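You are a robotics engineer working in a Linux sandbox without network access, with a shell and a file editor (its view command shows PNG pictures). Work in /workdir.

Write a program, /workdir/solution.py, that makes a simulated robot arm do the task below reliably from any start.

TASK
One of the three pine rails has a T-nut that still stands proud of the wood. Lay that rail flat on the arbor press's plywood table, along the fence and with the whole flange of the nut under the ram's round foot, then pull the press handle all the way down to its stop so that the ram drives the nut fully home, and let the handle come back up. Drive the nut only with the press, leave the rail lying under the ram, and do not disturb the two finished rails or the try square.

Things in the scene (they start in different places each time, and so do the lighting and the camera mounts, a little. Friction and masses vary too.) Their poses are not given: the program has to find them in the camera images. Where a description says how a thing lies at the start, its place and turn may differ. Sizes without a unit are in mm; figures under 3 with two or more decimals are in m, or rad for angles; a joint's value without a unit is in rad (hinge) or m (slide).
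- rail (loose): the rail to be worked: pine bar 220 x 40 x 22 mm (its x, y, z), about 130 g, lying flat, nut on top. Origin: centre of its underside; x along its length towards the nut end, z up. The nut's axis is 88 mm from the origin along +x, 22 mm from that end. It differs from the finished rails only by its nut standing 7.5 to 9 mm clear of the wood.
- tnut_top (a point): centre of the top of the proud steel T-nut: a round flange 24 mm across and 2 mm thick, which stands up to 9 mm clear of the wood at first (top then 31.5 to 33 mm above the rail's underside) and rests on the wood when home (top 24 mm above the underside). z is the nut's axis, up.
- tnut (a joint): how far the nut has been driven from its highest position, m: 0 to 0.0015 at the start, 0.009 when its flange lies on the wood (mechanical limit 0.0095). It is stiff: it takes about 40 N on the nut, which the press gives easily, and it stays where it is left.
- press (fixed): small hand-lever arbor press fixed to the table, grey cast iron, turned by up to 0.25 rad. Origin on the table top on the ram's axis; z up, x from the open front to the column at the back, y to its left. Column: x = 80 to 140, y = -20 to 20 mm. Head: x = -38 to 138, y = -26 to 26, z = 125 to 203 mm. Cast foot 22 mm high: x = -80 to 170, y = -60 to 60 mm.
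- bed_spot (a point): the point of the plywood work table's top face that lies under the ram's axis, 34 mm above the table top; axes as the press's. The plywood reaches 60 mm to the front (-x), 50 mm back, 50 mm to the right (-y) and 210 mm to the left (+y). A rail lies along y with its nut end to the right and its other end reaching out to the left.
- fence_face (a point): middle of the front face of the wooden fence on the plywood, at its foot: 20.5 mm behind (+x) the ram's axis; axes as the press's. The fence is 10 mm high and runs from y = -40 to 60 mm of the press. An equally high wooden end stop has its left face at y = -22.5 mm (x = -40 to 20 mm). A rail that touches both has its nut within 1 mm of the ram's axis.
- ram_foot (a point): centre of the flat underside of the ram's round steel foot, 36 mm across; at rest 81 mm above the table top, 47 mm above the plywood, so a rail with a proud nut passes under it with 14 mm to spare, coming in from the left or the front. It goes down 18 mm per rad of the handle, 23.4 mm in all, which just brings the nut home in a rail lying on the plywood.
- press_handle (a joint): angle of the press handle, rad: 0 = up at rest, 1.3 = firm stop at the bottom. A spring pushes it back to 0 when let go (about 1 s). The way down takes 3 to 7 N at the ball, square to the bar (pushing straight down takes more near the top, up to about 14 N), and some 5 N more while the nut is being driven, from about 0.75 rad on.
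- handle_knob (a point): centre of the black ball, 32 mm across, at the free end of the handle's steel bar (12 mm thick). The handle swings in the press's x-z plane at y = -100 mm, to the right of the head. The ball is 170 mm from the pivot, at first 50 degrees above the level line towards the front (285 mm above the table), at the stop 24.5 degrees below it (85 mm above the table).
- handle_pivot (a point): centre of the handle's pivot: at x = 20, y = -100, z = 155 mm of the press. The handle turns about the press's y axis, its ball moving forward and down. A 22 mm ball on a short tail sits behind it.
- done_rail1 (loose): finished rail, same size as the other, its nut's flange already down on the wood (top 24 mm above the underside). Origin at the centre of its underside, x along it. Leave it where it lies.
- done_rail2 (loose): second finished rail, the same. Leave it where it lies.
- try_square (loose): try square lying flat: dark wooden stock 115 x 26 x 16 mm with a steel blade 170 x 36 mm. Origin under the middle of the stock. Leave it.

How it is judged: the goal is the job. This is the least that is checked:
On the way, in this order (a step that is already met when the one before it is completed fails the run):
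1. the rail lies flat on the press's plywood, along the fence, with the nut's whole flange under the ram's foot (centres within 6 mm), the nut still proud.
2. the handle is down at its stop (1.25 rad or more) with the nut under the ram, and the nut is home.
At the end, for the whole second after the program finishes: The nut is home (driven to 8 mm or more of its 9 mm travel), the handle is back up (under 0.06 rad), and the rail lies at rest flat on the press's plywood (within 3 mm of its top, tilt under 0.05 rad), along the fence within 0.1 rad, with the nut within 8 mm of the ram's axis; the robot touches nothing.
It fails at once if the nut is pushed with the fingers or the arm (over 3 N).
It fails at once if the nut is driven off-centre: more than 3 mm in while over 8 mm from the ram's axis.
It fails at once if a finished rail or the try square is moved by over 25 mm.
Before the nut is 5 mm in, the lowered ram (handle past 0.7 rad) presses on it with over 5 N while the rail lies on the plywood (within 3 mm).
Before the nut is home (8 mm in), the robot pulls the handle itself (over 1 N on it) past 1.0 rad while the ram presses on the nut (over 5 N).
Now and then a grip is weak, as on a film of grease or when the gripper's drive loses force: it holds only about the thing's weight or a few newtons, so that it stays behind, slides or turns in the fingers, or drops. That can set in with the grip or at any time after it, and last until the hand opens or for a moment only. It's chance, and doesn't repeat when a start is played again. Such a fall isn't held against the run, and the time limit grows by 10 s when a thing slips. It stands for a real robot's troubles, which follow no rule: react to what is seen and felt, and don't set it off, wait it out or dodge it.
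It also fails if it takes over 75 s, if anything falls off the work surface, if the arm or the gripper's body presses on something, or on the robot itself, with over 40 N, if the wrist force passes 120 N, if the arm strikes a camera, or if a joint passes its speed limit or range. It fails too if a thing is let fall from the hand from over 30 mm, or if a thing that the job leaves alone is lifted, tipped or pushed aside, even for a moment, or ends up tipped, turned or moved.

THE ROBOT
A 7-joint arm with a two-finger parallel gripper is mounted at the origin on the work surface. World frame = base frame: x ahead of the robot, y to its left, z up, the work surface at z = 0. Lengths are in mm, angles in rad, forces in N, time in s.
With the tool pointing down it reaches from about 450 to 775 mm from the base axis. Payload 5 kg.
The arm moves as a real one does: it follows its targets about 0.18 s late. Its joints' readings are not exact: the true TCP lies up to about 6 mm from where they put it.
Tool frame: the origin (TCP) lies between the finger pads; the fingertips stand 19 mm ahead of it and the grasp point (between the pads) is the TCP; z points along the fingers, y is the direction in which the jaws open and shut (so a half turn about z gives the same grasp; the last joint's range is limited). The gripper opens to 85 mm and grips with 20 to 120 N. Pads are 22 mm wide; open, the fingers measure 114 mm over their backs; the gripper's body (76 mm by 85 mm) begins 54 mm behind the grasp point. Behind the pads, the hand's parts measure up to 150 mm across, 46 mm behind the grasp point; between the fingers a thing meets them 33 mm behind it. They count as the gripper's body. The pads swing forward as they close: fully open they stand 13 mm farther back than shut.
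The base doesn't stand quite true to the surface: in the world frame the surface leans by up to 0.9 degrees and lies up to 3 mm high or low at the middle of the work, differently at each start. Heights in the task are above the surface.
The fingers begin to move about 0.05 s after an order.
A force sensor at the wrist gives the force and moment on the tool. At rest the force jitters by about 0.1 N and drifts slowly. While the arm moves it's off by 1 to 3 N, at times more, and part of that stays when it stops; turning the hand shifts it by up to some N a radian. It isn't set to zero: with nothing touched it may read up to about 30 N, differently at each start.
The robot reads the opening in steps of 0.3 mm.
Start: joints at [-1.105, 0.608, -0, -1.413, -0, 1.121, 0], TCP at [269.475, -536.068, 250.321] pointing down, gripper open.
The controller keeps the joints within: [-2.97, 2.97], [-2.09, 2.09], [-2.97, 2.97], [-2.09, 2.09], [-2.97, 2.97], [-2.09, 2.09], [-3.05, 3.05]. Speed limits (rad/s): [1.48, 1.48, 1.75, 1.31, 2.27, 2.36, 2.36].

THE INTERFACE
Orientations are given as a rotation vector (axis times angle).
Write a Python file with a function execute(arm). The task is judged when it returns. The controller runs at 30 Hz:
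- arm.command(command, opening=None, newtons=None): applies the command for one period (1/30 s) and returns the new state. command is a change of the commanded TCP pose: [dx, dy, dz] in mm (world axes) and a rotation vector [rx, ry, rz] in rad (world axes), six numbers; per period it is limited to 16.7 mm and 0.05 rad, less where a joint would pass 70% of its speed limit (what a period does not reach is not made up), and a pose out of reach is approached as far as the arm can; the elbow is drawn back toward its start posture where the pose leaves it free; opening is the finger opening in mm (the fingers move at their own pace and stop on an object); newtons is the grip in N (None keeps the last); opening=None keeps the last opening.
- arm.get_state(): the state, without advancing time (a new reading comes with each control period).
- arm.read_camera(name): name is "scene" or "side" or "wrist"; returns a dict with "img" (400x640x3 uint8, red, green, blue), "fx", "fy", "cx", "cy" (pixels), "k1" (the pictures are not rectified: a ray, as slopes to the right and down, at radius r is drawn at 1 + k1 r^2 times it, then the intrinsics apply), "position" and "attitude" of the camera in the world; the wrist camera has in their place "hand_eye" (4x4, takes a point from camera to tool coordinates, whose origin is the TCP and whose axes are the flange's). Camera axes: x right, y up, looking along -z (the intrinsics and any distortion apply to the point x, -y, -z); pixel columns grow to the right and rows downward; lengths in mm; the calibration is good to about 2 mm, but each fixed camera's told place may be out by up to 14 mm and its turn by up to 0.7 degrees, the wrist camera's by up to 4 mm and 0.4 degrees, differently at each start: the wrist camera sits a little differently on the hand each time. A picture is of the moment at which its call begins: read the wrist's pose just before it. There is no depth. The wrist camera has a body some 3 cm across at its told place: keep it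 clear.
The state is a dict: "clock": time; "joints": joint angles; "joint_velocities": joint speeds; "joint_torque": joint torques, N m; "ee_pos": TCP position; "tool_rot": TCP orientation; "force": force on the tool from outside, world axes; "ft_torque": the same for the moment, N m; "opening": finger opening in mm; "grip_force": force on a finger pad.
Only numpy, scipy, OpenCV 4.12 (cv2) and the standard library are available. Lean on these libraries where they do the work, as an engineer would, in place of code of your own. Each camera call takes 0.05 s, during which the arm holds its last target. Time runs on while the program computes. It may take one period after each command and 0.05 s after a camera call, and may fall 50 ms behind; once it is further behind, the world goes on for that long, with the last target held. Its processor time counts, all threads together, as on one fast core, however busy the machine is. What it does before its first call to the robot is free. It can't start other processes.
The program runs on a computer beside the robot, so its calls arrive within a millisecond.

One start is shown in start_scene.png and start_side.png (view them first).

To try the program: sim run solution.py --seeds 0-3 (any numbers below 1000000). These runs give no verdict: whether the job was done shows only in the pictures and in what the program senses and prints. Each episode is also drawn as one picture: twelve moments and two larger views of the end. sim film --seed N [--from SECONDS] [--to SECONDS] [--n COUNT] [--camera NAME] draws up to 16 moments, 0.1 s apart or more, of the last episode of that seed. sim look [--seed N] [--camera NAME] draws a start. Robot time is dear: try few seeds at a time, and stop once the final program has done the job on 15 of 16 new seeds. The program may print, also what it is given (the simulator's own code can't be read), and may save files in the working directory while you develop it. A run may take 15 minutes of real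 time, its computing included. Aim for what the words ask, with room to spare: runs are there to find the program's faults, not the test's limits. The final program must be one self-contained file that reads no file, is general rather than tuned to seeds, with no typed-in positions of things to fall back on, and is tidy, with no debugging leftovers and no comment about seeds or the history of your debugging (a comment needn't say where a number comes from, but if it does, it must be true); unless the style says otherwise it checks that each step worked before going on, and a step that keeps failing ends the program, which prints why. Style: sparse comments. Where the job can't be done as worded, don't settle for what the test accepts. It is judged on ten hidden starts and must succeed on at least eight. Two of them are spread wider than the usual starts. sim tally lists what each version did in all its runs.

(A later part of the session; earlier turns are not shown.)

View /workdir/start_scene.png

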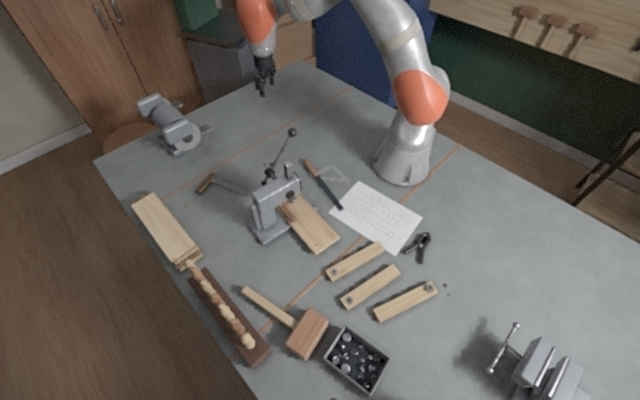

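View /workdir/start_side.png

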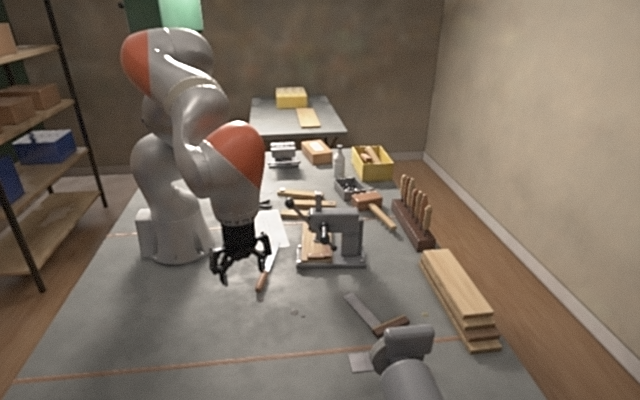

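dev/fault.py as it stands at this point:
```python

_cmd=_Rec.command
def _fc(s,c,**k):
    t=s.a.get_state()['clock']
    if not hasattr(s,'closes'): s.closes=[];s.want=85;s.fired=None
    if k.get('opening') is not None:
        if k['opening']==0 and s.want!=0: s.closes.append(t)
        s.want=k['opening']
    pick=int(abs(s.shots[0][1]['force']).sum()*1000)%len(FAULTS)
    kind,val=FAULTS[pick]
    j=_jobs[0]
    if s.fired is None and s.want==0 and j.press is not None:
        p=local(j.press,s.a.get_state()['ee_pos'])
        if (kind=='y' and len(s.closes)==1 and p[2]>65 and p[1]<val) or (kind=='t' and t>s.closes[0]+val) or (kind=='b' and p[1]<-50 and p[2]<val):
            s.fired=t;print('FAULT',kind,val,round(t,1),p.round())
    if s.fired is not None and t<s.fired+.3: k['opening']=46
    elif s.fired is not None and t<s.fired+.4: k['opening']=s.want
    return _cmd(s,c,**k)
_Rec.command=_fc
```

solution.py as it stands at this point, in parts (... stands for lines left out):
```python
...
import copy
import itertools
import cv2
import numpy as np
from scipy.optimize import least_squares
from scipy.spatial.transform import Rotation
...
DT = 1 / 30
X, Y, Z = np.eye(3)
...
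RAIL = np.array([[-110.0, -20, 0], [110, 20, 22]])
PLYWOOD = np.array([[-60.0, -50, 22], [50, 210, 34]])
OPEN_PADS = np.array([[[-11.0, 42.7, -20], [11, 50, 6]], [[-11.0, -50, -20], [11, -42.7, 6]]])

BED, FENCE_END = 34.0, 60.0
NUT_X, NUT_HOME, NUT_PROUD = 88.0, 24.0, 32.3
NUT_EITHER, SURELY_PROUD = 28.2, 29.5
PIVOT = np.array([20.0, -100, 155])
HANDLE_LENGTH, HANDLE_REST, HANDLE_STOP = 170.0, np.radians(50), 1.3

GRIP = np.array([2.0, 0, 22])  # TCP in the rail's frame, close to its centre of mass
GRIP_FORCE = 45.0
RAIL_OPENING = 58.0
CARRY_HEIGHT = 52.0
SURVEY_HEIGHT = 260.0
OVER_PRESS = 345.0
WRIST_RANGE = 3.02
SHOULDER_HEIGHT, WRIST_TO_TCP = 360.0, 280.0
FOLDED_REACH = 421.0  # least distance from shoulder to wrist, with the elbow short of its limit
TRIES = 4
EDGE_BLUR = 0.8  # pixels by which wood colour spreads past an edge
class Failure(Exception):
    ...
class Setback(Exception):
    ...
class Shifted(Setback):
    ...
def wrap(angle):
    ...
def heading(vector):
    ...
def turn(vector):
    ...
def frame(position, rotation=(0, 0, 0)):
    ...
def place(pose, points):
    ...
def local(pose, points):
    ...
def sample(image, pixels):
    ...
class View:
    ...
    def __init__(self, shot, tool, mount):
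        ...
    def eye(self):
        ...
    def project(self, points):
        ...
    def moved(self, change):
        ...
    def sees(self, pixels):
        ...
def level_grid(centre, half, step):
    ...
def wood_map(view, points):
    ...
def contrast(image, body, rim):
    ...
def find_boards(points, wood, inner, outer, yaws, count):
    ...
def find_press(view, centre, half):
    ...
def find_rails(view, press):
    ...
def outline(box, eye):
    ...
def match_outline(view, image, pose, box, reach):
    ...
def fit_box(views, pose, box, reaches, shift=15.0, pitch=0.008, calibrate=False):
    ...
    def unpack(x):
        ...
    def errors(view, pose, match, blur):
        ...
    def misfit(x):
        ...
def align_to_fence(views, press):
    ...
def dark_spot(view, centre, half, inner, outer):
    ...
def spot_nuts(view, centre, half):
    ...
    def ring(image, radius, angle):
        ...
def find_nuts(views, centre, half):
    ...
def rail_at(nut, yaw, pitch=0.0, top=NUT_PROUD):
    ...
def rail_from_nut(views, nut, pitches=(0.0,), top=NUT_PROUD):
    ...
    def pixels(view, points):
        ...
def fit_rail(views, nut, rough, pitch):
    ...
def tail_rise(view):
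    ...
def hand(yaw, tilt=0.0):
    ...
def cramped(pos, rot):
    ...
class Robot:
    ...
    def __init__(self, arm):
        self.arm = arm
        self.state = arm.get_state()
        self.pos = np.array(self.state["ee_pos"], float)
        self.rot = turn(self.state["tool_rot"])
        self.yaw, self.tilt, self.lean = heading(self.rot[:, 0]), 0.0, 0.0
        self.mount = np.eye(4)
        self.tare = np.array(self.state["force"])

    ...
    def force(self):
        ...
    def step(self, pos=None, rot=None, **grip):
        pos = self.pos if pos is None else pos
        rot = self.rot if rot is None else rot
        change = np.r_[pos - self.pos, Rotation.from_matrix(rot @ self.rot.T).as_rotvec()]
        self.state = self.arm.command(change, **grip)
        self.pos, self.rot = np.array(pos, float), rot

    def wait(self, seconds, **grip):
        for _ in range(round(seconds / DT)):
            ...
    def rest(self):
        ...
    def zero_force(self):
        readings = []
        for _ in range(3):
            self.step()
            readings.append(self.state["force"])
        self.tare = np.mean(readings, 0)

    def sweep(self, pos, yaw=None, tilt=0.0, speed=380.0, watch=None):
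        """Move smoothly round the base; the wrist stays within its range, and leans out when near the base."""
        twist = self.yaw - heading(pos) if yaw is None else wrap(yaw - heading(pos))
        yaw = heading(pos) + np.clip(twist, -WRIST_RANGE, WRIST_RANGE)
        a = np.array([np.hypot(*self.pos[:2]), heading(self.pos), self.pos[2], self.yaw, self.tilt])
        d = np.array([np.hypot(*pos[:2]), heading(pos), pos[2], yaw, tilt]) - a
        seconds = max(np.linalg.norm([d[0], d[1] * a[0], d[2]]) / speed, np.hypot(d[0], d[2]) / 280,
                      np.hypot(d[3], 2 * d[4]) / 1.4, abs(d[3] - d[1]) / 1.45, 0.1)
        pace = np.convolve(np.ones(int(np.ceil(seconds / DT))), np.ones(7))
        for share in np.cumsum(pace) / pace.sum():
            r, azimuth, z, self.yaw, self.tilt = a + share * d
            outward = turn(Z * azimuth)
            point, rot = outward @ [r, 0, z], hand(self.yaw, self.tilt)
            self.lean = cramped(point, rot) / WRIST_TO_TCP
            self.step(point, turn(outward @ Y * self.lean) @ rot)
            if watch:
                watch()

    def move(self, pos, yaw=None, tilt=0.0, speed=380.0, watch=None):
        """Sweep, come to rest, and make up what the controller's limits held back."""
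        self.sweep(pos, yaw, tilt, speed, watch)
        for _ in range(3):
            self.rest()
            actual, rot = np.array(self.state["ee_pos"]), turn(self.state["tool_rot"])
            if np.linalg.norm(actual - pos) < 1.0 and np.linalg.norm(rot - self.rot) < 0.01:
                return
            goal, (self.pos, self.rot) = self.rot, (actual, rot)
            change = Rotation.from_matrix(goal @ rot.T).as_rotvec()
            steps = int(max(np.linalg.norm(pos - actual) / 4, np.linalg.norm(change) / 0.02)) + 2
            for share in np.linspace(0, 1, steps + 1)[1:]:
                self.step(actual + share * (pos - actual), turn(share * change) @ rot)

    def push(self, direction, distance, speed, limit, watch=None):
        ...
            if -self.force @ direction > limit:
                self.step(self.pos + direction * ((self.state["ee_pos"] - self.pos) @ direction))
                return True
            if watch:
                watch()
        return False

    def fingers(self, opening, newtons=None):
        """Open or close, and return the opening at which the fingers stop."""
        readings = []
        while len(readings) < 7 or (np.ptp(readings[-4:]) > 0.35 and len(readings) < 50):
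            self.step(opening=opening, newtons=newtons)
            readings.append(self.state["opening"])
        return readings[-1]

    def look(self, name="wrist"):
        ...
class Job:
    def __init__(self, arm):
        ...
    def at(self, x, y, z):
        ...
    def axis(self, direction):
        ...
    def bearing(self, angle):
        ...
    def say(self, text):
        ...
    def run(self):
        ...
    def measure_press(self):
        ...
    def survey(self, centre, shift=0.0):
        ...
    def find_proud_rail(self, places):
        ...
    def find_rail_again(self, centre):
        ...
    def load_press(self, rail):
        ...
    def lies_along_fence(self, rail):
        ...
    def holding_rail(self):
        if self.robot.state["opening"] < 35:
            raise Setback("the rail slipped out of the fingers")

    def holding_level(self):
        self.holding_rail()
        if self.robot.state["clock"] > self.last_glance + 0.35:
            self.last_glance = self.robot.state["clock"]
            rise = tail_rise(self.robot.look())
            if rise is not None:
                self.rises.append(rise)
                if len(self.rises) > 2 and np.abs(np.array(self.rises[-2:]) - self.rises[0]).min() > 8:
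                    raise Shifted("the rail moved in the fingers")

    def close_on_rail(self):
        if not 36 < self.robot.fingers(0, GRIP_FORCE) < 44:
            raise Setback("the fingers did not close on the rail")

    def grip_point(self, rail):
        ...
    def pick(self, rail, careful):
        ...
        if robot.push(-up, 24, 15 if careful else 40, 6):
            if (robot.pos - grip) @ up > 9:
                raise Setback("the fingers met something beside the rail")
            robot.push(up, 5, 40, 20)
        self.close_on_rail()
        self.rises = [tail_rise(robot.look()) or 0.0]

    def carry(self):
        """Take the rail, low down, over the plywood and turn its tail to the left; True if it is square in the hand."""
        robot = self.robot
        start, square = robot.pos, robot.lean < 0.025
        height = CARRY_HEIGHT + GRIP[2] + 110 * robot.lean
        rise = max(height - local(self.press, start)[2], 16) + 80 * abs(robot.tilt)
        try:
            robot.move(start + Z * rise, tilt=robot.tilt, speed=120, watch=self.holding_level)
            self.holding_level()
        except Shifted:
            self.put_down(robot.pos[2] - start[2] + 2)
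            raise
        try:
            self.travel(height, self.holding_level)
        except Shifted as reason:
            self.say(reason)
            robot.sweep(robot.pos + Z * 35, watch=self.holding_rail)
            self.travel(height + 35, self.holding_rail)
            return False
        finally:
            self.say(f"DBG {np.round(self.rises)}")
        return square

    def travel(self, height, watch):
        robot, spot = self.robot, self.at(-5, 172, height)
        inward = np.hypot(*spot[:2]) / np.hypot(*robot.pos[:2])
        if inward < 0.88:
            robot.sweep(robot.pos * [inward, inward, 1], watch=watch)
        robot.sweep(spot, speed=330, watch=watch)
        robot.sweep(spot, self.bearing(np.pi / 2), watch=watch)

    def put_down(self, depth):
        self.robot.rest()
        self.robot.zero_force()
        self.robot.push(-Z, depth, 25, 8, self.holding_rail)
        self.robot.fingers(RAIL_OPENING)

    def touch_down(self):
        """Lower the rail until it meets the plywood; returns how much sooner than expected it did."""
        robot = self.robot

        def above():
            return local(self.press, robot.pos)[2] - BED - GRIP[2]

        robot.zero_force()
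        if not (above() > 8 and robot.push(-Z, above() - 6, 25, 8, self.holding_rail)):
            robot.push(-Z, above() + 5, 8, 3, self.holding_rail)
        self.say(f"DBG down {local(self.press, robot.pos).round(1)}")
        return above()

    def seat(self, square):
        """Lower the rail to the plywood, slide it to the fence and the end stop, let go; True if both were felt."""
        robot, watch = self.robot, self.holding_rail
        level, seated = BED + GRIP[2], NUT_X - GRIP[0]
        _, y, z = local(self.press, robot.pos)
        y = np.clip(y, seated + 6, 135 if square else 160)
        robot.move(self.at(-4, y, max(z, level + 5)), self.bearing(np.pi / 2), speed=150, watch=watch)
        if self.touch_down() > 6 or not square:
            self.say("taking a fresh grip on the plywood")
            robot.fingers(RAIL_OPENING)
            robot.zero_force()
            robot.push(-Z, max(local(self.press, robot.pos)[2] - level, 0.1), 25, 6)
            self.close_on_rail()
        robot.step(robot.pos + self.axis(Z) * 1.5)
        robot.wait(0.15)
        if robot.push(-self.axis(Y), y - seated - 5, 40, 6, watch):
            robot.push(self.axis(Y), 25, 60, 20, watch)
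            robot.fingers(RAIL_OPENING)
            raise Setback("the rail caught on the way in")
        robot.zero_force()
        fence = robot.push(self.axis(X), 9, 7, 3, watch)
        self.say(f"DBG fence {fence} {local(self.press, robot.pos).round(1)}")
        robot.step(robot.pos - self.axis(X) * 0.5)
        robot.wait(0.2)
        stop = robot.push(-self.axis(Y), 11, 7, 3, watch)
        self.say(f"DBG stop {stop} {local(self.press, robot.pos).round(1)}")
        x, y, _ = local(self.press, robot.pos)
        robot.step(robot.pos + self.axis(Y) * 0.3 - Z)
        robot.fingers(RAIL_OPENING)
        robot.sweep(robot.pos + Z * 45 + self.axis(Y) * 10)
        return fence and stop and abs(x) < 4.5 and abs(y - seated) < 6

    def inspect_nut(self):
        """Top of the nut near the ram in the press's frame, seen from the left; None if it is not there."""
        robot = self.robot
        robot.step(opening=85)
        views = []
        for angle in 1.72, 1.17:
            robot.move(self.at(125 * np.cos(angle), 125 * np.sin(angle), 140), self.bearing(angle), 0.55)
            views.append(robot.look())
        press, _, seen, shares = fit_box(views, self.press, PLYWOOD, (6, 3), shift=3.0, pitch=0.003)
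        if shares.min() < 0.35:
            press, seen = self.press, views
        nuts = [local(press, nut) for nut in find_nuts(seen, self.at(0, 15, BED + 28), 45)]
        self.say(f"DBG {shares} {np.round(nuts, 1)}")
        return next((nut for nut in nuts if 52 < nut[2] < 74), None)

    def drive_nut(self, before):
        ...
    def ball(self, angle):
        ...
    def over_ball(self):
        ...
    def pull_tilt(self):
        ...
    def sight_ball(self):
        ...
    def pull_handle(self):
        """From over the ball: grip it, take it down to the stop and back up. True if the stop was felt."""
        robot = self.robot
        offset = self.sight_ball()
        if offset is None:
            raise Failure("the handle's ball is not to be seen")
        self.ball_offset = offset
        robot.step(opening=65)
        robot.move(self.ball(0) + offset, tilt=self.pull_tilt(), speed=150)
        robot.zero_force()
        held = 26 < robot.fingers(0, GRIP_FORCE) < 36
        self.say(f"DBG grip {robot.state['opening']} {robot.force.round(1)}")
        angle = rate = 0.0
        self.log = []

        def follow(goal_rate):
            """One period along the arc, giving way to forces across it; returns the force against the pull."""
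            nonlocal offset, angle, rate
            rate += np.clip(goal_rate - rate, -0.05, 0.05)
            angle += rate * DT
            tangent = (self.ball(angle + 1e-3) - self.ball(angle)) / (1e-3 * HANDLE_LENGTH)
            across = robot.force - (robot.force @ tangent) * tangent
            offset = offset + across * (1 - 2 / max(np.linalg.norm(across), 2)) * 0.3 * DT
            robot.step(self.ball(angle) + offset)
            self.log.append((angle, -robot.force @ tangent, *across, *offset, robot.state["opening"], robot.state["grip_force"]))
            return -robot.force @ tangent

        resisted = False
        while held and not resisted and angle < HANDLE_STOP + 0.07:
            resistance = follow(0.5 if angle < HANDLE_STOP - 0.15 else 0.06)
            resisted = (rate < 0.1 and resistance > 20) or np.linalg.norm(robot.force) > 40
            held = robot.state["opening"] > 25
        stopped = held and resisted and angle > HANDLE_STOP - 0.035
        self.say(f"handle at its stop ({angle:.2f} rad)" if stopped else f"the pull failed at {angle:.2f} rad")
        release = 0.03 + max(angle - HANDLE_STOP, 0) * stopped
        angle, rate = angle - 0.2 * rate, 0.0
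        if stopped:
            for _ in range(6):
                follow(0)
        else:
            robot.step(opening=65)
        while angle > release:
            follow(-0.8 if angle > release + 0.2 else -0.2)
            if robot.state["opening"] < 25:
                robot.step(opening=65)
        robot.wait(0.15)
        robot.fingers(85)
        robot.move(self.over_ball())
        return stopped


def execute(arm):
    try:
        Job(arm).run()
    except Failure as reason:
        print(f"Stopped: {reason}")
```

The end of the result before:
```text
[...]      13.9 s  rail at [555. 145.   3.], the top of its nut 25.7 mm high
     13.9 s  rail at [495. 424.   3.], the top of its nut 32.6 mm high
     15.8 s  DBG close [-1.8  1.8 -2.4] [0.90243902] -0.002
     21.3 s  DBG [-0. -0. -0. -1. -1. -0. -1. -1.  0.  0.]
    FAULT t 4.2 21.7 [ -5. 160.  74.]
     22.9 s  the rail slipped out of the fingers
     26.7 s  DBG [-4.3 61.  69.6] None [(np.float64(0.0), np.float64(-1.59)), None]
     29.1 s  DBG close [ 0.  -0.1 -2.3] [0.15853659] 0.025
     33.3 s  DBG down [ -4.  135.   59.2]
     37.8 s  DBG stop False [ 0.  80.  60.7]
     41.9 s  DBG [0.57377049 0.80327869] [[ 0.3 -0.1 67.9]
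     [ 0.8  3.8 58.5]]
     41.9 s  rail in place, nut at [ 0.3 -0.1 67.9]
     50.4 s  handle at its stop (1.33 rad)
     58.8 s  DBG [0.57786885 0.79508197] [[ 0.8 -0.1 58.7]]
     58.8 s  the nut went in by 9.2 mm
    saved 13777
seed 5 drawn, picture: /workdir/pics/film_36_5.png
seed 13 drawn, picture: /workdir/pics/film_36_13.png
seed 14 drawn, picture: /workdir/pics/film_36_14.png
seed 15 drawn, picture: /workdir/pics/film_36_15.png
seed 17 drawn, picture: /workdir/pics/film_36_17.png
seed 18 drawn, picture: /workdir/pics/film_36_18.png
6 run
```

```bash
cd /workdir; cat > dev/pk.py <<'E'
import sys,pickle;sys.path[:0]=['dev','.']
from solution import *
np.set_printoptions(precision=1,suppress=True,linewidth=220)
for f in sys.argv[1:]:
  d=pickle.load(open(f'data/r_{f}.pkl','rb'));L=d['log'];F=np.array([s['force'] for s in L]);F-=np.median(F,0)
  k=np.linalg.norm(F,axis=1).argmax();print(f)
  for s,x in list(zip(L,F))[k-10:k+8]: print(round(s['clock'],2),local(d['press'],s['ee_pos']),x,round(s['opening'],1),round(s['grip_force'],1))
E
python3 dev/pk.py 17073 13777 12461 28081; sim film --seed 17 --from 20 --to 35 --n 12
```

```text
17073
20.64 [  8.2 255.5  74.2] [1.4 0.5 0.4] 45.9 0.0
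20.68 [  7.3 245.3  74.2] [ 0.2  0.3 -0.1] 45.9 0.0
20.76 [  4.4 220.8  74.1] [ 0.9 -4.3  0.7] 45.9 0.0
20.79 [  3.3 213.1  74.2] [-1.2 -2.3  1.8] 45.9 0.3
20.82 [  2.2 206.4  74.1] [-0.1  0.2  5.6] 45.9 2.3
20.86 [  1.1 200.2  74.2] [1.1 0.1 3.5] 45.9 1.7
20.89 [  0.  194.3  74.2] [-0.8  1.4 10.6] 44.6 5.3
20.93 [ -1.  189.1  74.3] [-0.8  7.6 27.3] 40.3 13.4
20.96 [ -1.6 184.9  74.6] [-1.3 11.3 32.3] 36.0 29.0
20.99 [ -0.7 181.7  75.5] [24.6 15.  69.3] 30.6 31.0
21.02 [ -1.6 179.1  75.6] [-5.8 23.4 75.3] 25.5 37.5
21.06 [ -2.3 177.7  75.7] [11.7 20.3 62.8] 24.2 32.6
21.09 [ -2.1 176.1  75.7] [12.7  7.3 36.9] 28.8 18.6
21.12 [ -2.6 174.8  75.6] [ 7.6 -0.5 15.4] 33.9 7.8
21.16 [ -3.7 173.8  75.7] [-0.5 -2.4 -2. ] 38.8 0.0
21.19 [ -4.5 173.2  76.4] [-0.7 -1.6 -2.8] 43.9 0.0
21.23 [ -4.9 172.8  78.2] [-0.5 -1.  -2.2] 48.7 0.0
21.26 [ -5.1 172.6  81. ] [-0.7 -0.3 -2.4] 53.8 0.0
13777
22.64 [ -2.8 135.3  75.1] [ 7.2  0.6 78.1] 0.3 39.1
22.68 [ -2.8 135.3  75. ] [ 7.7  0.6 82.8] 0.3 41.4
22.71 [ -2.9 135.2  75. ] [ 8.3  0.6 86. ] 0.3 43.0
22.74 [ -2.9 135.2  75. ] [ 9.   0.6 89.3] 0.3 44.6
22.77 [ -2.9 135.2  74.9] [ 9.9  0.7 94.1] 0.3 47.1
22.81 [ -3.  135.2  74.8] [10.8  0.8 99.4] 0.3 49.7
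22.84 [ -3.  135.2  74.8] [ 11.5   0.8 103. ] 0.3 51.5
22.88 [ -3.1 135.2  74.8] [ 12.    0.8 105.5] 0.3 52.7
22.91 [ -3.1 135.2  74.7] [ 12.    0.8 109.3] 0.3 54.6
22.94 [ -3.1 135.2  74.6] [ 11.9   1.1 112.1] 1.5 56.2
22.98 [ -3.1 135.2  74.6] [ 11.5   0.9 114.6] 3.3 57.2
23.01 [ -3.1 135.2  74.7] [ 14.1   0.4 104.6] 3.3 52.3
23.04 [ -3.6 135.2  74.9] [11.3  1.8 93.2] 4.8 47.0
23.07 [ -4.8 135.2  75.4] [-2.1  2.1 61.8] 10.2 30.9
23.11 [ -6.4 135.1  76.1] [-3.1  2.7 11.6] 15.6 7.1
23.14 [ -7.6 135.1  77.4] [-0.3  0.6 -4.4] 20.9 0.0
23.18 [ -8.1 135.2  80.5] [-0.9  0.  -2.9] 26.3 0.0
23.21 [ -8.2 135.6  84.8] [-0.8 -0.1 -1.9] 31.6 0.0
12461
20.28 [ -2.3 189.7  74. ] [ 0.5 -1.7 -0.7] 45.9 0.0
20.32 [ -2.9 185.   74. ] [ 0.4 -1.9 -0.5] 45.9 0.0
20.35 [ -3.4 181.4  74. ] [-0.2 -2.4 -0.8] 45.9 0.0
20.38 [ -3.8 178.6  74. ] [-0.3 -1.2  0.3] 45.9 0.0
20.42 [ -4.1 176.7  74. ] [-0.3 -0.9  0. ] 45.9 0.0
20.5 [ -4.5 174.   74. ] [ 0.1 -0.1 -0.2] 45.9 0.0
20.53 [ -4.6 173.4  74. ] [ 0.2 -0.5  0. ] 44.6 0.0
20.57 [ -4.7 173.   74. ] [ 0.2  3.8 12.3] 40.0 7.3
20.6 [ -4.3 173.   74.3] [ 1.6  8.3 30.5] 35.2 14.8
20.63 [ -3.9 173.   74.7] [ 0.8  5.8 38.5] 30.6 29.1
20.67 [ -3.7 172.8  75.1] [ 8.6 10.6 56.2] 25.5 29.0
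20.7 [ -3.5 172.5  75.3] [-2.8  3.  39.7] 24.2 20.2
20.73 [ -3.7 172.4  75.2] [ 2.   2.5 20.9] 28.8 10.4
20.77 [ -4.  172.3  75. ] [-0.5  0.7 -0.4] 33.7 0.3
20.8 [ -4.6 172.2  75.2] [-0.6 -0.  -2.2] 38.8 0.0
20.83 [ -4.9 172.2  76.2] [-0.1  0.  -1. ] 43.9 0.0
20.87 [ -5.  172.2  78.1] [ 0.5  0.  -1.7] 48.7 0.0
20.9 [ -5.  172.2  81. ] [ 1.  -0.7 -1.9] 53.5 0.0
28081
22.11 [ -4. 160.  81.] [ 0.8 -0.7 -1.7] 37.2 45.2
22.14 [ -4.  160.   80.2] [ 0.6 -0.7 -1.9] 37.2 45.2
22.18 [ -4.  160.   79.4] [ 0.9 -0.3 -2.1] 37.2 45.2
22.21 [ -4.  160.   78.6] [ 1.  -0.3 -1.7] 37.2 45.2
22.24 [ -4.  160.   77.7] [ 0.7 -0.2 -1.6] 37.2 45.2
22.27 [ -4.  160.   76.9] [ 0.7  0.  -1.6] 37.2 45.2
22.31 [ -4.  160.   76.1] [ 0.4 -0.5 -1.3] 37.2 45.2
22.34 [ -4.  160.   75.3] [ 0.4 -0.1 -1.5] 37.2 45.2
22.38 [ -4.  160.   74.4] [-1.1 -0.5 14.2] 37.2 47.4
22.41 [ -3.9 160.   74. ] [-9.9  1.9 40.5] 37.2 50.8
22.44 [ -3.8 160.   73.8] [-13.2   2.4  50.5] 37.2 53.4
22.48 [ -3.7 160.   73.8] [-0.2  0.3 16.6] 38.8 16.7
22.51 [ -3.7 160.   73.6] [0.3 0.  0.1] 43.4 0.0
22.54 [ -3.8 160.   73.6] [ 0.1 -0.   0. ] 48.2 0.0
22.57 [ -3.9 160.   73.7] [0.2 0.1 0.6] 53.0 0.0
22.61 [ -3.9 160.   73.9] [ 0.2 -0.2  0.5] 57.1 0.0
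22.64 [ -3.9 160.   74. ] [ 0.2 -0.2  0.2] 57.9 0.0
22.68 [ -3.9 160.   74.2] [ 0.3 -0.1  0.1] 57.9 0.0
picture: /workdir/pics/part_0_17.png
```

View /workdir/pics/part_0_17.png

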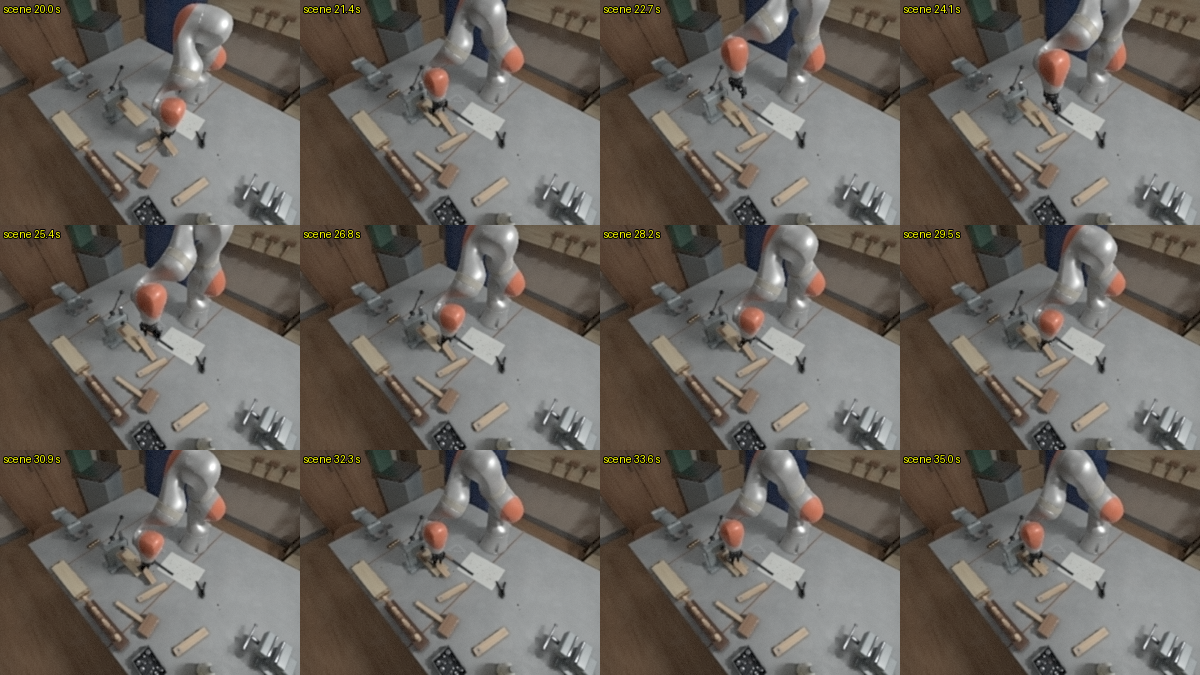

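```bash
cd /workdir; python3 - <<'E'
exec(open('dev/ed.py').read())
import re
sub('GRIP = np.array([2.0, 0, 22])','GRIP = np.array([-1.0, 0, 22])')
sub('CARRY_HEIGHT = 52.0','CARRY_HEIGHT = 60.0')
sub('''        self.mount = np.eye(4)
''','''        self.mount = np.eye(4)
        self.guard = None
''')
sub('''        self.pos, self.rot = np.array(pos, float), rot
''','''        self.pos, self.rot = np.array(pos, float), rot
        if self.guard:
            self.guard()
''')
s=s.replace(', watch=None','').replace('''            if watch:
                watch()
''','').replace('speed, watch)','speed)')
sub('''    def fingers(self''','''    def flinch(self):
        """Stop short and go up at once, with the fingers opening."""
        for point in np.linspace(self.pos, self.state["ee_pos"] + Z * 25, 6)[1:]:
            self.step(point, opening=RAIL_OPENING)

    def fingers(self''')
sub('''        if self.robot.state["opening"] < 35:
''','''        if self.robot.state["opening"] < 36:
            self.robot.guard = None
            self.robot.flinch()
''')
sub('''                    raise Shifted(''','''                    self.robot.guard = self.holding_rail
                    raise Shifted(''')
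sub('''        if not 36 < self.robot.fingers(0, GRIP_FORCE) < 44:
            raise Setback("the fingers did not close on the rail")
''','''        if not 36 < self.robot.fingers(25, GRIP_FORCE) < 44:
            raise Setback("the fingers did not close on the rail")
        self.robot.guard = self.holding_rail

    def let_go(self):
        self.robot.guard = None
        self.robot.fingers(RAIL_OPENING)
''')
between('    def carry(self)','    def inspect_nut','''    def carry(self):
        """Take the rail, low down, over the plywood and turn its tail to the left; True if it is square in the hand."""
        robot = self.robot
        start, square = robot.pos, robot.lean < 0.025
        height = CARRY_HEIGHT + GRIP[2] + 110 * robot.lean
        rise = max(height - local(self.press, start)[2], 20) + 80 * abs(robot.tilt)
        robot.guard = self.holding_level
        try:
            robot.move(start + Z * rise, tilt=robot.tilt, speed=120)
        except Shifted:
            robot.rest()
            robot.zero_force()
            robot.push(-Z, robot.pos[2] - start[2] + 2, 25, 8)
            self.let_go()
            raise
        try:
            self.travel(height)
        except Shifted as reason:
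            self.say(reason)
            robot.sweep(robot.pos + Z * 25)
            self.travel(height + 25)
            square = False
        finally:
            self.say(f"DBG {np.round(self.rises)}")
        robot.guard = self.holding_rail
        return square

    def travel(self, height):
        robot, spot = self.robot, self.at(-5, 172, height)
        inward = np.hypot(*spot[:2]) / np.hypot(*robot.pos[:2])
        if inward < 0.88:
            robot.sweep(robot.pos * [inward, inward, 1])
        robot.sweep(spot, speed=300)
        robot.sweep(spot, self.bearing(np.pi / 2))

    def touch_down(self):
        """Lower the rail until it meets the plywood; returns how much sooner than expected it did."""
        robot = self.robot

        def above():
            return local(self.press, robot.pos)[2] - BED - GRIP[2]

        robot.zero_force()
        if not (above() > 8 and robot.push(-Z, above() - 6, 25, 8)):
            robot.push(-Z, above() + 5, 8, 3)
        self.say(f"DBG down {local(self.press, robot.pos).round(1)}")
        return above()

    def seat(self, square):
        """Lower the rail to the plywood, slide it to the fence and the end stop, let go; True if both were felt."""
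        robot = self.robot
        level, seated = BED + GRIP[2], NUT_X - GRIP[0]
        _, y, z = local(self.press, robot.pos)
        y = np.clip(y, seated + 8, 142 if square else 160)
        robot.move(self.at(-4, y, max(z, level + 5)), self.bearing(np.pi / 2), speed=150)
        if self.touch_down() > 6 or not square:
            self.say("taking a fresh grip on the plywood")
            self.let_go()
            robot.zero_force()
            robot.push(-Z, max(local(self.press, robot.pos)[2] - level, 0.1), 25, 6)
            self.close_on_rail()
        robot.step(robot.pos + Z * 1.5)
        robot.wait(0.15)
        if robot.push(-self.axis(Y), y - seated - 7, 40, 6):
            robot.push(self.axis(Y), 30, 60, 20)
            self.let_go()
            raise Setback("the rail caught on the way in")
        robot.zero_force()
        fence = robot.push(self.axis(X), 9, 7, 3)
        self.say(f"DBG fence {fence} {local(self.press, robot.pos).round(1)}")
        robot.step(robot.pos - self.axis(X) * 0.5)
        robot.wait(0.2)
        stop = robot.push(-self.axis(Y), 16, 8, 3)
        self.say(f"DBG stop {stop} {local(self.press, robot.pos).round(1)}")
        x, y, _ = local(self.press, robot.pos)
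        robot.step(robot.pos + self.axis(Y) * 0.3 - Z)
        self.let_go()
        robot.sweep(robot.pos + Z * 45 + self.axis(Y) * 10)
        return fence and stop and abs(x) < 4.5 and y < seated + 6.5

''')
save()
E
grep -n watch solution.py
sed -i "s/k\['opening'\]==0 and s.want!=0/k['opening']<=25 and s.want>25/; s/s.want==0 and/s.want<=25 and/" dev/fault.py
mk(){ (cat solution.py dev/harness.py; echo "FAULTS=$1"; cat dev/fault.py) > dev/run.py; }
mk "[('y',176),('y',230),('t',4.2),('y',300),('y',205)]"; sim run dev/run.py --seeds 17,18 | grep -v -e 'DBG ball' -e 'DBG grip' -e 'DBG fence'
mk "[('b',250),('b',170),('b',110)]"; sim run dev/run.py --seeds 8,16,12 | grep -v -e 'DBG fence'
```

```text
seed 17: ran (60.78 s, 0.86 s of it while the program computed)
  peaks (forces smoothed over 0.04 s; joint_speed as a share of its limit): {'wrist_N': 26.92, 'joint_speed': 0.68}
  printed:
      7.5 s  DBG [-0.4  0.  -0.2] [ 0.  -0.2  0. ] [0.75409836 0.86885246 0.90163934 0.7295082 ] [ 1.   1.8 -4.2] [ 0.1  0.4 -0.2]
      8.3 s  press at [ 496.5 -297.8   -3.7], turned -0.069
     11.4 s  rail at [569.  65.   3.], the top of its nut 22.6 mm high
     11.4 s  rail at [468. 280.   8.], the top of its nut 29.5 mm high
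     13.7 s  rail at [468. 280.   4.], the top of its nut 33.2 mm high
     15.7 s  DBG close [-1.9 -0.5 -1.3] [0.8597561] 0.003
    FAULT y 300 20.6 [ 10. 290.  82.]
     21.2 s  DBG [-2. -2. -2. -2. -2. -2. -2. -2.]
     21.2 s  the rail slipped out of the fingers
     24.7 s  DBG [ -5.9 166.2  72.2] None [(np.float64(0.0), np.float64(-1.71)), None]
     27.2 s  DBG close [ 0.  -0.7 -5.9] [0.45121951] 0.014
     32.1 s  DBG [-15. -15. -15. -14. -14. -14.]
     33.8 s  DBG down [ -3.9 141.8  67.3]
     33.8 s  taking a fresh grip on the plywood
     38.7 s  DBG stop True [-0.1 90.8 57.5]
     42.7 s  DBG [0.67213115 0.71721311] [[ 0.5 -2.4 66.5]
     [-4.7 36.9 88. ]]
     42.7 s  rail in place, nut at [ 0.5 -2.4 66.5]
     51.1 s  handle at its stop (1.33 rad)
     59.4 s  DBG [0.69262295 0.71721311] [[ 0.5 -0.1 59. ]]
     59.4 s  the nut went in by 7.6 mm
    saved 17073
seed 18: ran (58.49 s, 0.71 s of it while the program computed)
  peaks (forces smoothed over 0.04 s; joint_speed as a share of its limit): {'wrist_N': 26.4, 'joint_speed': 0.69}
  printed:
      7.9 s  DBG [-0.2  0.1 -0.6] [-0.  -0.8 -0. ] [0.76229508 0.80737705 0.8647541  0.70491803] [-0.4  3.  -2.9] [-0.1  0.1 -0.5]
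      8.9 s  press at [ 591.8 -149.1    2. ], turned -0.211
     11.6 s  rail at [519. 237.   3.], the top of its nut 24.7 mm high
     11.6 s  rail at [555. 145.   3.], the top of its nut 24.7 mm high
     13.8 s  rail at [520. 236.   4.], the top of its nut 24.4 mm high
     13.8 s  rail at [555. 145.   3.], the top of its nut 25.7 mm high
     13.8 s  rail at [495. 424.   1.], the top of its nut 34.2 mm high
     15.7 s  DBG close [-1.7  1.9 -0.8] [0.88414634] 0.000
     21.5 s  DBG [ 0.  0. -0. -0. -0. -0. -0. -0.  0.  1.]
    FAULT t 4.2 21.7 [ -5. 172.  82.]
     22.3 s  the rail slipped out of the fingers
     25.6 s  DBG [-0.9 80.6 69.3] None [(np.float64(0.0), np.float64(-1.53)), None]
     28.0 s  DBG close [ 0.4 -0.4 -1.5] [0.20731707] 0.017
     32.5 s  DBG down [ -4. 142.  59.]
     36.2 s  DBG stop True [-0.4 89.6 60.5]
     40.2 s  DBG [0.57377049 0.81147541] [[ 0.5  0.5 68.1]
     [ 0.4  3.9 58.5]]
     40.2 s  rail in place, nut at [ 0.5  0.5 68.1]
     48.8 s  handle at its stop (1.33 rad)
     57.1 s  DBG [0.57377049 0.79508197] [[ 0.8 -0.7 58.4]]
     57.1 s  the nut went in by 9.7 mm
    saved 13777
seed 17 drawn, picture: /workdir/pics/film_38_17.png
seed 18 drawn, picture: /workdir/pics/film_38_18.png
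2 run
seed 8: stopped at 37.23 s: the arm or the gripper's body pressed on something with over 40 N (gripper body on press_handle_c3) (37.23 s, 0.7 s of it while the program computed)
  peaks (forces smoothed over 0.04 s; joint_speed as a share of its limit): {'wrist_N': 28.74, 'joint_speed': 0.67}
  printed:
      8.1 s  DBG [-0.1  0.2 -0.1] [ 0.  -0.3  0. ] [0.7295082  0.79098361 0.91393443 0.75      ] [ 2.   2.4 -1.4] [ 0.1  1.  -0.5]
      9.0 s  press at [ 473.7 -124.5   -1. ], turned -0.095
     11.7 s  rail at [490. 321.   0.], the top of its nut 31.5 mm high
     11.7 s  rail at [526. 155.   2.], the top of its nut 21.2 mm high
     14.2 s  DBG close [-1.3  2.2 -5.1] [0.87804878] 0.002
     19.9 s  DBG [0. 0. 0. 0. 0. 0. 0. 0. 0.]
     23.1 s  DBG down [ -3.8 142.3  54.2]
     26.8 s  DBG stop True [-0.4 90.1 55.7]
     30.7 s  DBG [0.59016393 0.80327869] [[ 0.8 -2.4 66.5]]
     30.7 s  rail in place, nut at [ 0.8 -2.4 66.5]
     33.2 s  DBG ball [-1.6  0.8  0. ] 0.82
     34.9 s  DBG grip 29.835 [-2.1 -1.9  5.5]
    FAULT b 170 36.8 [-151.  -98.  170.]
    saved 8056
seed 16: stopped at 37.26 s: the arm or the gripper's body pressed on something with over 40 N (gripper body on press_handle_c3) (37.26 s, 0.75 s of it while the program computed)
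  peaks (forces smoothed over 0.04 s; joint_speed as a share of its limit): {'wrist_N': 21.71, 'joint_speed': 0.68}
  printed:
      7.8 s  DBG [-0.1 -0.1 -0.3] [-0.  -0.2 -0. ] [0.76229508 0.82377049 0.83196721 0.68442623] [ 1.   2.8 -2.7] [-0.  -0.7 -0.2]
      8.8 s  press at [ 595.6 -264.3    2. ], turned -0.089
     11.7 s  rail at [498.  36.   2.], the top of its nut 24.6 mm high
     11.7 s  rail at [535. 182.   0.], the top of its nut 34.4 mm high
     13.6 s  DBG close [-1.  -0.3 -2.3] [0.87195122] 0.005
     19.7 s  DBG [ 0.  1.  0. -1. -2. -2. -2. -2. -2. -2. -2.]
     22.8 s  DBG down [ -3.8 142.   54.3]
     26.7 s  DBG stop True [ 0.8 89.1 55.8]
     30.7 s  DBG [0.68852459 0.80737705] [[ 1.  -0.4 68.3]]
     30.7 s  rail in place, nut at [ 1.  -0.4 68.3]
     33.2 s  DBG ball [-2.8  4.8  0. ] 0.68
     34.9 s  DBG grip 29.835 [-1.9  0.6  4.6]
    FAULT b 170 36.8 [-153.  -95.  170.]
    saved 11920
seed 12: ran (53.57 s, 0.53 s of it while the program computed)
  peaks (forces smoothed over 0.04 s; joint_speed as a share of its limit): {'wrist_N': 30.85, 'joint_speed': 0.67}
  printed:
      7.8 s  DBG [-0.1  0.1 -0.4] [ 0.  -0.5  0. ] [0.70901639 0.82786885 0.91393443 0.70901639] [ 0.1  1.1 -3.8] [-0.3  0.7 -0.4]
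      8.6 s  press at [ 497.2 -191.3    0.3], turned -0.212
     11.4 s  rail at [523. 128.   2.], the top of its nut 32.5 mm high
     11.4 s  rail at [513. 298.  -2.], the top of its nut 25.4 mm high
     13.2 s  DBG close [ 0.2 -0.8 -3.6] [0.68292683] 0.002
     18.9 s  DBG [-1. -1. -1. -2. -3. -3. -3. -3. -3. -3. -3.]
     20.9 s  DBG down [ -3.9 142.   62.6]
     20.9 s  taking a fresh grip on the plywood
     25.9 s  DBG stop True [ 0.7 89.9 57.5]
     29.8 s  DBG [0.7295082  0.79918033] [[ 0.3 -0.8 68.7]]
     29.8 s  rail in place, nut at [ 0.3 -0.8 68.7]
     32.4 s  DBG ball [-2.8  4.8  0. ] 0.80
     34.0 s  DBG grip 29.835 [-2.5  0.4  6.4]
    FAULT b 250 34.9 [-125.  -96.  249.]
     35.5 s  the pull failed at 0.64 rad
     38.0 s  DBG ball [-3.2  4.8  0. ] 0.80
     39.6 s  DBG grip 29.835 [-2.4  1.3  6.3]
     44.0 s  handle at its stop (1.33 rad)
     47.8 s  DBG ball [-3.2  4.8  0. ] 0.81
     52.2 s  DBG [0.70901639 0.79098361] [[ 1.   0.2 59.9]]
     52.2 s  the nut went in by 8.7 mm
    saved 18090
seed 8 drawn, picture: /workdir/pics/film_41_8.png
seed 12 drawn, picture: /workdir/pics/film_41_12.png
seed 16 drawn, picture: /workdir/pics/film_41_16.png
3 run
```

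```bash
cd /workdir; cat > dev/t17.py <<'E'
import sys,pickle;sys.path[:0]=['dev','.']
from solution import *
np.set_printoptions(precision=1,suppress=True,linewidth=220)
for f in ('8056','11920'):
  d=pickle.load(open(f'data/r_{f}.pkl','rb'));L=d['log'];F0=[s['force'] for s in L if s['clock']<34.5][-1]
  for s in L[-18:]: print(round(s['clock'],2),local(d['press'],s['ee_pos']),(s['force']-F0)@d['press'][:3,:3],round(s['opening'],1),round(s['grip_force'],1))
E
python3 dev/t17.py; sim film --seed 16 --from 36.7 --to 37.3 --n 6 --camera wrist
```

```text
36.63 [-150.   -98.1  180.9] [-1.6  5.3  6.8] 29.8 47.8
36.67 [-150.4  -98.1  178.1] [-1.3  4.9  6.9] 29.8 47.8
36.7 [-150.8  -98.   175.3] [-1.   5.6  6. ] 29.8 47.8
36.73 [-151.1  -98.   172.5] [-0.3  5.4  6.9] 29.8 47.8
36.77 [-151.4  -98.   169.7] [-0.9  5.   6.8] 29.8 47.8
36.8 [-151.6  -97.9  166.9] [-0.9  5.2  6.5] 29.8 47.9
36.83 [-151.8  -97.9  164. ] [-1.6  4.3  4.3] 31.4 10.3
36.87 [-151.9  -98.   161.2] [-0.9 -0.3  0.1] 35.7 0.0
36.9 [-151.9  -98.   158.3] [-0.4 -0.   0. ] 40.5 0.0
36.93 [-151.9  -98.   155.5] [ 0.3 -0.4  0.2] 45.1 0.0
36.97 [-151.9  -98.   152.7] [-1.3  0.5  4.8] 45.9 0.0
37.0 [-151.9  -98.   149.9] [-1.4  0.3  5.3] 45.9 0.0
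37.03 [-151.8  -97.9  147.1] [-0.8  1.   5.8] 45.9 0.0
37.07 [-151.6  -97.9  144.3] [-0.3  0.3  5.7] 45.9 0.0
37.1 [-151.4  -97.9  141.4] [-0.7  0.5  5. ] 45.9 0.0
37.13 [-151.1  -97.9  138.6] [-0.3  0.   5.2] 44.6 0.0
37.17 [-150.8  -97.9  135.8] [-0.9  0.4  4.6] 40.0 0.0
37.2 [-150.5  -97.9  133. ] [0.9 2.9 5.9] 35.2 0.0
36.67 [-151.2  -95.4  180.9] [-0.4  1.1  6.2] 29.8 47.6
36.7 [-151.6  -95.4  178.1] [-1.6  0.3  7.2] 29.8 47.6
36.73 [-151.9  -95.4  175.3] [-1.7 -0.   7.3] 29.8 47.7
36.77 [-152.2  -95.4  172.5] [-0.9  0.8  6.6] 29.8 47.7
36.8 [-152.5  -95.4  169.7] [-1.2  0.1  7. ] 29.8 47.7
36.83 [-152.7  -95.4  166.9] [-1.6  0.2  6.5] 29.8 47.7
36.87 [-152.9  -95.4  164.1] [-0.6  0.5  4.3] 31.4 9.4
36.9 [-153.   -95.4  161.2] [-0.8 -0.5 -1.5] 36.0 0.0
36.93 [-153.2  -95.3  158.2] [-0.3 -0.5 -0.7] 40.8 0.0
36.97 [-153.3  -95.3  155.4] [-1.6  0.3  5.7] 45.1 0.0
37.0 [-153.2  -95.3  152.6] [-3.  -0.3  4.6] 45.9 0.0
37.03 [-153.2  -95.3  149.8] [-2.4  1.2  5.2] 45.9 0.0
37.07 [-153.1  -95.4  147. ] [-1.3  0.6  5.2] 45.9 0.0
37.1 [-152.9  -95.4  144.2] [-1.5 -0.2  5.2] 45.9 0.0
37.13 [-152.7  -95.4  141.4] [-1.5  0.4  5.5] 45.9 0.0
37.17 [-152.4  -95.4  138.6] [-2.3 -0.6  5.2] 44.6 0.0
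37.2 [-152.1  -95.4  135.7] [-2.  -0.2  6. ] 40.0 0.0
37.23 [-151.8  -95.4  132.9] [-2.4  0.3  5.5] 35.2 0.0
picture: /workdir/pics/part_1_16.png
```

```bash
cd /workdir; python3 - <<'E'
exec(open('dev/ed.py').read())
sub('GRIP_FORCE = 45.0\nRAIL_OPENING = 58.0','RAIL_FORCE, BALL_FORCE = 45.0, 35.0\nRAIL_OPENING, BALL_OPENING = 58.0, 65.0')
sub('fingers(25, GRIP_FORCE)','fingers(25, RAIL_FORCE)')
between('''        robot.step(opening=65)
        robot.move(self.ball(0) + offset''','''def execute''','''        robot.step(opening=BALL_OPENING)
        robot.move(self.ball(0) + offset, tilt=self.pull_tilt(), speed=150)
        robot.zero_force()
        width = robot.fingers(15, BALL_FORCE)
        self.say(f"DBG grip {robot.state['opening']} {robot.state['grip_force']:.0f} {robot.force.round(1)}")
        held, angle, rate = 26 < width < 36, 0.0, 0.0

        def follow(goal_rate):
            """One period along the arc, giving way to forces across it; returns the force against the pull."""
            nonlocal offset, held, angle, rate
            # A ball that slips rides up between the knuckles, where it must not be squeezed.
            held = held and robot.state["grip_force"] > 0.6 * BALL_FORCE and abs(robot.state["opening"] - width) < 1.2
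            rate += np.clip(goal_rate - rate, -0.05, 0.05)
            angle += rate * DT
            tangent = (self.ball(angle + 1e-3) - self.ball(angle)) / (1e-3 * HANDLE_LENGTH)
            across = robot.force - (robot.force @ tangent) * tangent
            offset = offset + across * (1 - 2 / max(np.linalg.norm(across), 2)) * 0.3 * DT * held
            robot.step(self.ball(angle) + offset, opening=None if held else BALL_OPENING)
            return -robot.force @ tangent

        resisted = False
        while held and not resisted and angle < HANDLE_STOP + 0.07:
            resistance = follow(0.5 if angle < HANDLE_STOP - 0.15 else 0.06)
            resisted = (rate < 0.1 and resistance > 20) or np.linalg.norm(robot.force) > 35
        stopped = held and resisted and angle > HANDLE_STOP - 0.035
        self.say(f"handle at its stop ({angle:.2f} rad)" if stopped else f"the pull failed at {angle:.2f} rad")
        release = 0.03 + max(angle - HANDLE_STOP, 0) * stopped
        held, angle, rate = stopped, angle - 0.2 * rate, 0.0
        for _ in range(6):
            follow(0)
        while angle > release:
            follow(-0.8 if angle > release + 0.2 else -0.2)
        robot.wait(0.15)
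        robot.fingers(85)
        robot.move(self.over_ball())
        return stopped


''')
save()
E
mk(){ (cat solution.py dev/harness.py; echo "FAULTS=$1"; cat dev/fault.py) > dev/run.py; }
mk "[('b',90),('b',170),('b',110)]"; sim run dev/run.py --seeds 8,16,12,10 | grep -v -e 'DBG fence'
```

```text
seed 8: ran (55.42 s, 0.82 s of it while the program computed)
  peaks (forces smoothed over 0.04 s; joint_speed as a share of its limit): {'wrist_N': 29.58, 'joint_speed': 0.67}
  printed:
      8.1 s  DBG [-0.1  0.2  0.1] [-0.  -0.5 -0. ] [0.7295082  0.79098361 0.91393443 0.75      ] [ 2.   2.4 -1.4] [ 0.1  1.  -0.4]
      9.1 s  press at [ 473.7 -124.7   -0.8], turned -0.094
     11.9 s  rail at [489. 322.   1.], the top of its nut 31.4 mm high
     11.9 s  rail at [526. 155.   1.], the top of its nut 21.9 mm high
     14.4 s  DBG close [-1.2  2.2 -5.2] [0.88414634] 0.002
     20.2 s  DBG [ 0.  0. -0. -0. -0. -0. -0. -0. -0.]
     23.3 s  DBG down [ -3.8 142.3  54.2]
     26.9 s  DBG stop True [-0.4 90.7 55.7]
     30.8 s  DBG [0.5942623  0.79918033] [[ 1.1 -1.5 66.9]]
     30.8 s  rail in place, nut at [ 1.1 -1.5 66.9]
     33.3 s  DBG ball [-1.6  1.2  0. ] 0.82
     35.0 s  DBG grip 30.090000000000003 39 [-2.2 -6.5  5.2]
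    FAULT b 170 36.9 [-151.  -98.  170.]
     37.0 s  the pull failed at 0.93 rad
     40.0 s  DBG ball [-1.6  0.8  0. ] 0.83
     41.6 s  DBG grip 30.090000000000003 39 [-1.6 -2.1  5. ]
     45.9 s  handle at its stop (1.32 rad)
     49.7 s  DBG ball [-1.6  0.8  0. ] 0.83
     54.1 s  DBG [0.58606557 0.79508197] [[ 0.7 -1.1 58.3]]
     54.1 s  the nut went in by 8.5 mm
    saved 8056
seed 16: ran (55.59 s, 0.78 s of it while the program computed)
  peaks (forces smoothed over 0.04 s; joint_speed as a share of its limit): {'wrist_N': 26.4, 'joint_speed': 0.68}
  printed:
      7.8 s  DBG [-0.2 -0.1 -0.3] [ 0.  -0.3  0. ] [0.76229508 0.82377049 0.82377049 0.68032787] [ 1.   2.8 -2.7] [-0.  -0.7 -0.2]
      8.8 s  press at [ 595.6 -264.3    2. ], turned -0.089
     11.8 s  rail at [498.  36.   2.], the top of its nut 24.5 mm high
     11.8 s  rail at [535. 182.   0.], the top of its nut 34.4 mm high
     13.6 s  DBG close [-1.  -0.3 -2.4] [0.87804878] 0.005
     19.7 s  DBG [ 1.  1.  0. -1. -2. -2. -2. -2. -2. -2. -2.]
     22.8 s  DBG down [ -3.8 142.   54.4]
     26.7 s  DBG stop True [ 0.8 89.1 55.9]
     30.7 s  DBG [0.6557377  0.79918033] [[ 0.7 -1.4 67.8]]
     30.7 s  rail in place, nut at [ 0.7 -1.4 67.8]
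     33.2 s  DBG ball [-2.8  4.8  0. ] 0.68
     34.9 s  DBG grip 30.090000000000003 39 [-1.7  0.2  3.9]
    FAULT b 170 36.8 [-152.  -95.  170.]
     36.9 s  the pull failed at 0.93 rad
     39.9 s  DBG ball [-2.8  4.8  0. ] 0.68
     41.5 s  DBG grip 30.090000000000003 39 [-1.6  0.1  3.9]
     45.9 s  handle at its stop (1.33 rad)
     49.7 s  DBG ball [-2.8  4.8  0. ] 0.68
     54.2 s  DBG [0.67622951 0.80327869] [[ 1.2  0.1 59.1]]
     54.2 s  the nut went in by 8.6 mm
    saved 11920
seed 12: ran (56.96 s, 0.92 s of it while the program computed)
  peaks (forces smoothed over 0.04 s; joint_speed as a share of its limit): {'wrist_N': 30.64, 'joint_speed': 0.67}
  printed:
      8.0 s  DBG [-0.2  0.1 -0.4] [-0.  -0.5 -0. ] [0.72131148 0.81967213 0.92622951 0.70901639] [ 0.1  1.2 -3.8] [-0.3  0.8 -0.4]
      8.9 s  press at [ 497.2 -191.3    0.4], turned -0.212
     11.7 s  rail at [523. 128.   1.], the top of its nut 32.7 mm high
     11.7 s  rail at [513. 298.  -3.], the top of its nut 25.4 mm high
     13.5 s  DBG close [ 0.3 -0.8 -3.3] [0.68292683] 0.002
     19.2 s  DBG [-1. -1. -1. -2. -2. -2. -2. -2. -2. -2. -2.]
     22.2 s  DBG down [ -3.8 142.   55.8]
     26.0 s  DBG stop True [ 0.7 90.  57.3]
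     29.9 s  DBG [0.72131148 0.80327869] [[ 0.6 -0.2 68.8]]
     29.9 s  rail in place, nut at [ 0.6 -0.2 68.8]
     32.5 s  DBG ball [-2.8  4.8  0. ] 0.80
     34.1 s  DBG grip 30.090000000000003 39 [-2.7 -2.4  5.3]
    FAULT b 90 37.7 [-139.  -96.   90.]
     37.8 s  the pull failed at 1.29 rad
     41.3 s  DBG ball [-2.8  4.4  0. ] 0.79
     43.0 s  DBG grip 30.090000000000003 39 [-1.7  1.6  5.4]
     47.3 s  handle at its stop (1.33 rad)
     51.1 s  DBG ball [-2.8  4.4  0. ] 0.79
     55.5 s  DBG [0.71311475 0.78688525] [[ 1.  -0.1 59.7]]
     55.5 s  the nut went in by 9.1 mm
    saved 18090
seed 10: ran (58.85 s, 0.9 s of it while the program computed)
  peaks (forces smoothed over 0.04 s; joint_speed as a share of its limit): {'wrist_N': 27.17, 'joint_speed': 0.67}
  printed:
      8.2 s  DBG [-0.3 -0.  -0.7] [-0.  -0.7 -0. ] [0.74180328 0.80737705 0.84836066 0.65983607] [2.5 1.7 1.3] [-0.3 -0.8 -0.3]
      9.2 s  press at [ 512.2 -123.9   -1.7], turned 0.070
     12.0 s  rail at [533. 325.   4.], the top of its nut 23.4 mm high
     12.0 s  rail at [551. 425.   3.], the top of its nut 24.6 mm high
     14.7 s  rail at [366. 243.   3.], the top of its nut 35.7 mm high
     17.2 s  DBG close [ 2.3 -0.3 -1. ] [0.84756098] 0.001
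     24.2 s  DBG [-1. -1. -2. -3. -3. -4. -3. -4. -3.]
     26.6 s  DBG down [ -3.7 141.8  59.7]
     30.2 s  DBG stop True [ 0.  90.3 61.2]
     34.1 s  DBG [0.56967213 0.75819672] [[ 1.5 -1.1 67.3]]
     34.1 s  rail in place, nut at [ 1.5 -1.1 67.3]
     36.7 s  DBG ball [-4.  4.  0.] 0.78
     38.3 s  DBG grip 30.090000000000003 39 [-2.   0.8  5.2]
    FAULT b 170 40.2 [-153.  -95.  170.]
     40.3 s  the pull failed at 0.93 rad
     43.3 s  DBG ball [-4.4  4.   0. ] 0.78
     45.0 s  DBG grip 30.090000000000003 39 [-2.   0.1  5. ]
     49.3 s  handle at its stop (1.33 rad)
     53.1 s  DBG ball [-4.4  4.   0. ] 0.78
     57.5 s  DBG [0.56147541 0.75409836] [[ 1.2  0.1 58.6]]
     57.5 s  the nut went in by 8.6 mm
    saved 27217
seed 8 drawn, picture: /workdir/pics/film_45_8.png
seed 10 drawn, picture: /workdir/pics/film_45_10.png
seed 12 drawn, picture: /workdir/pics/film_45_12.png
seed 16 drawn, picture: /workdir/pics/film_45_16.png
4 run
```

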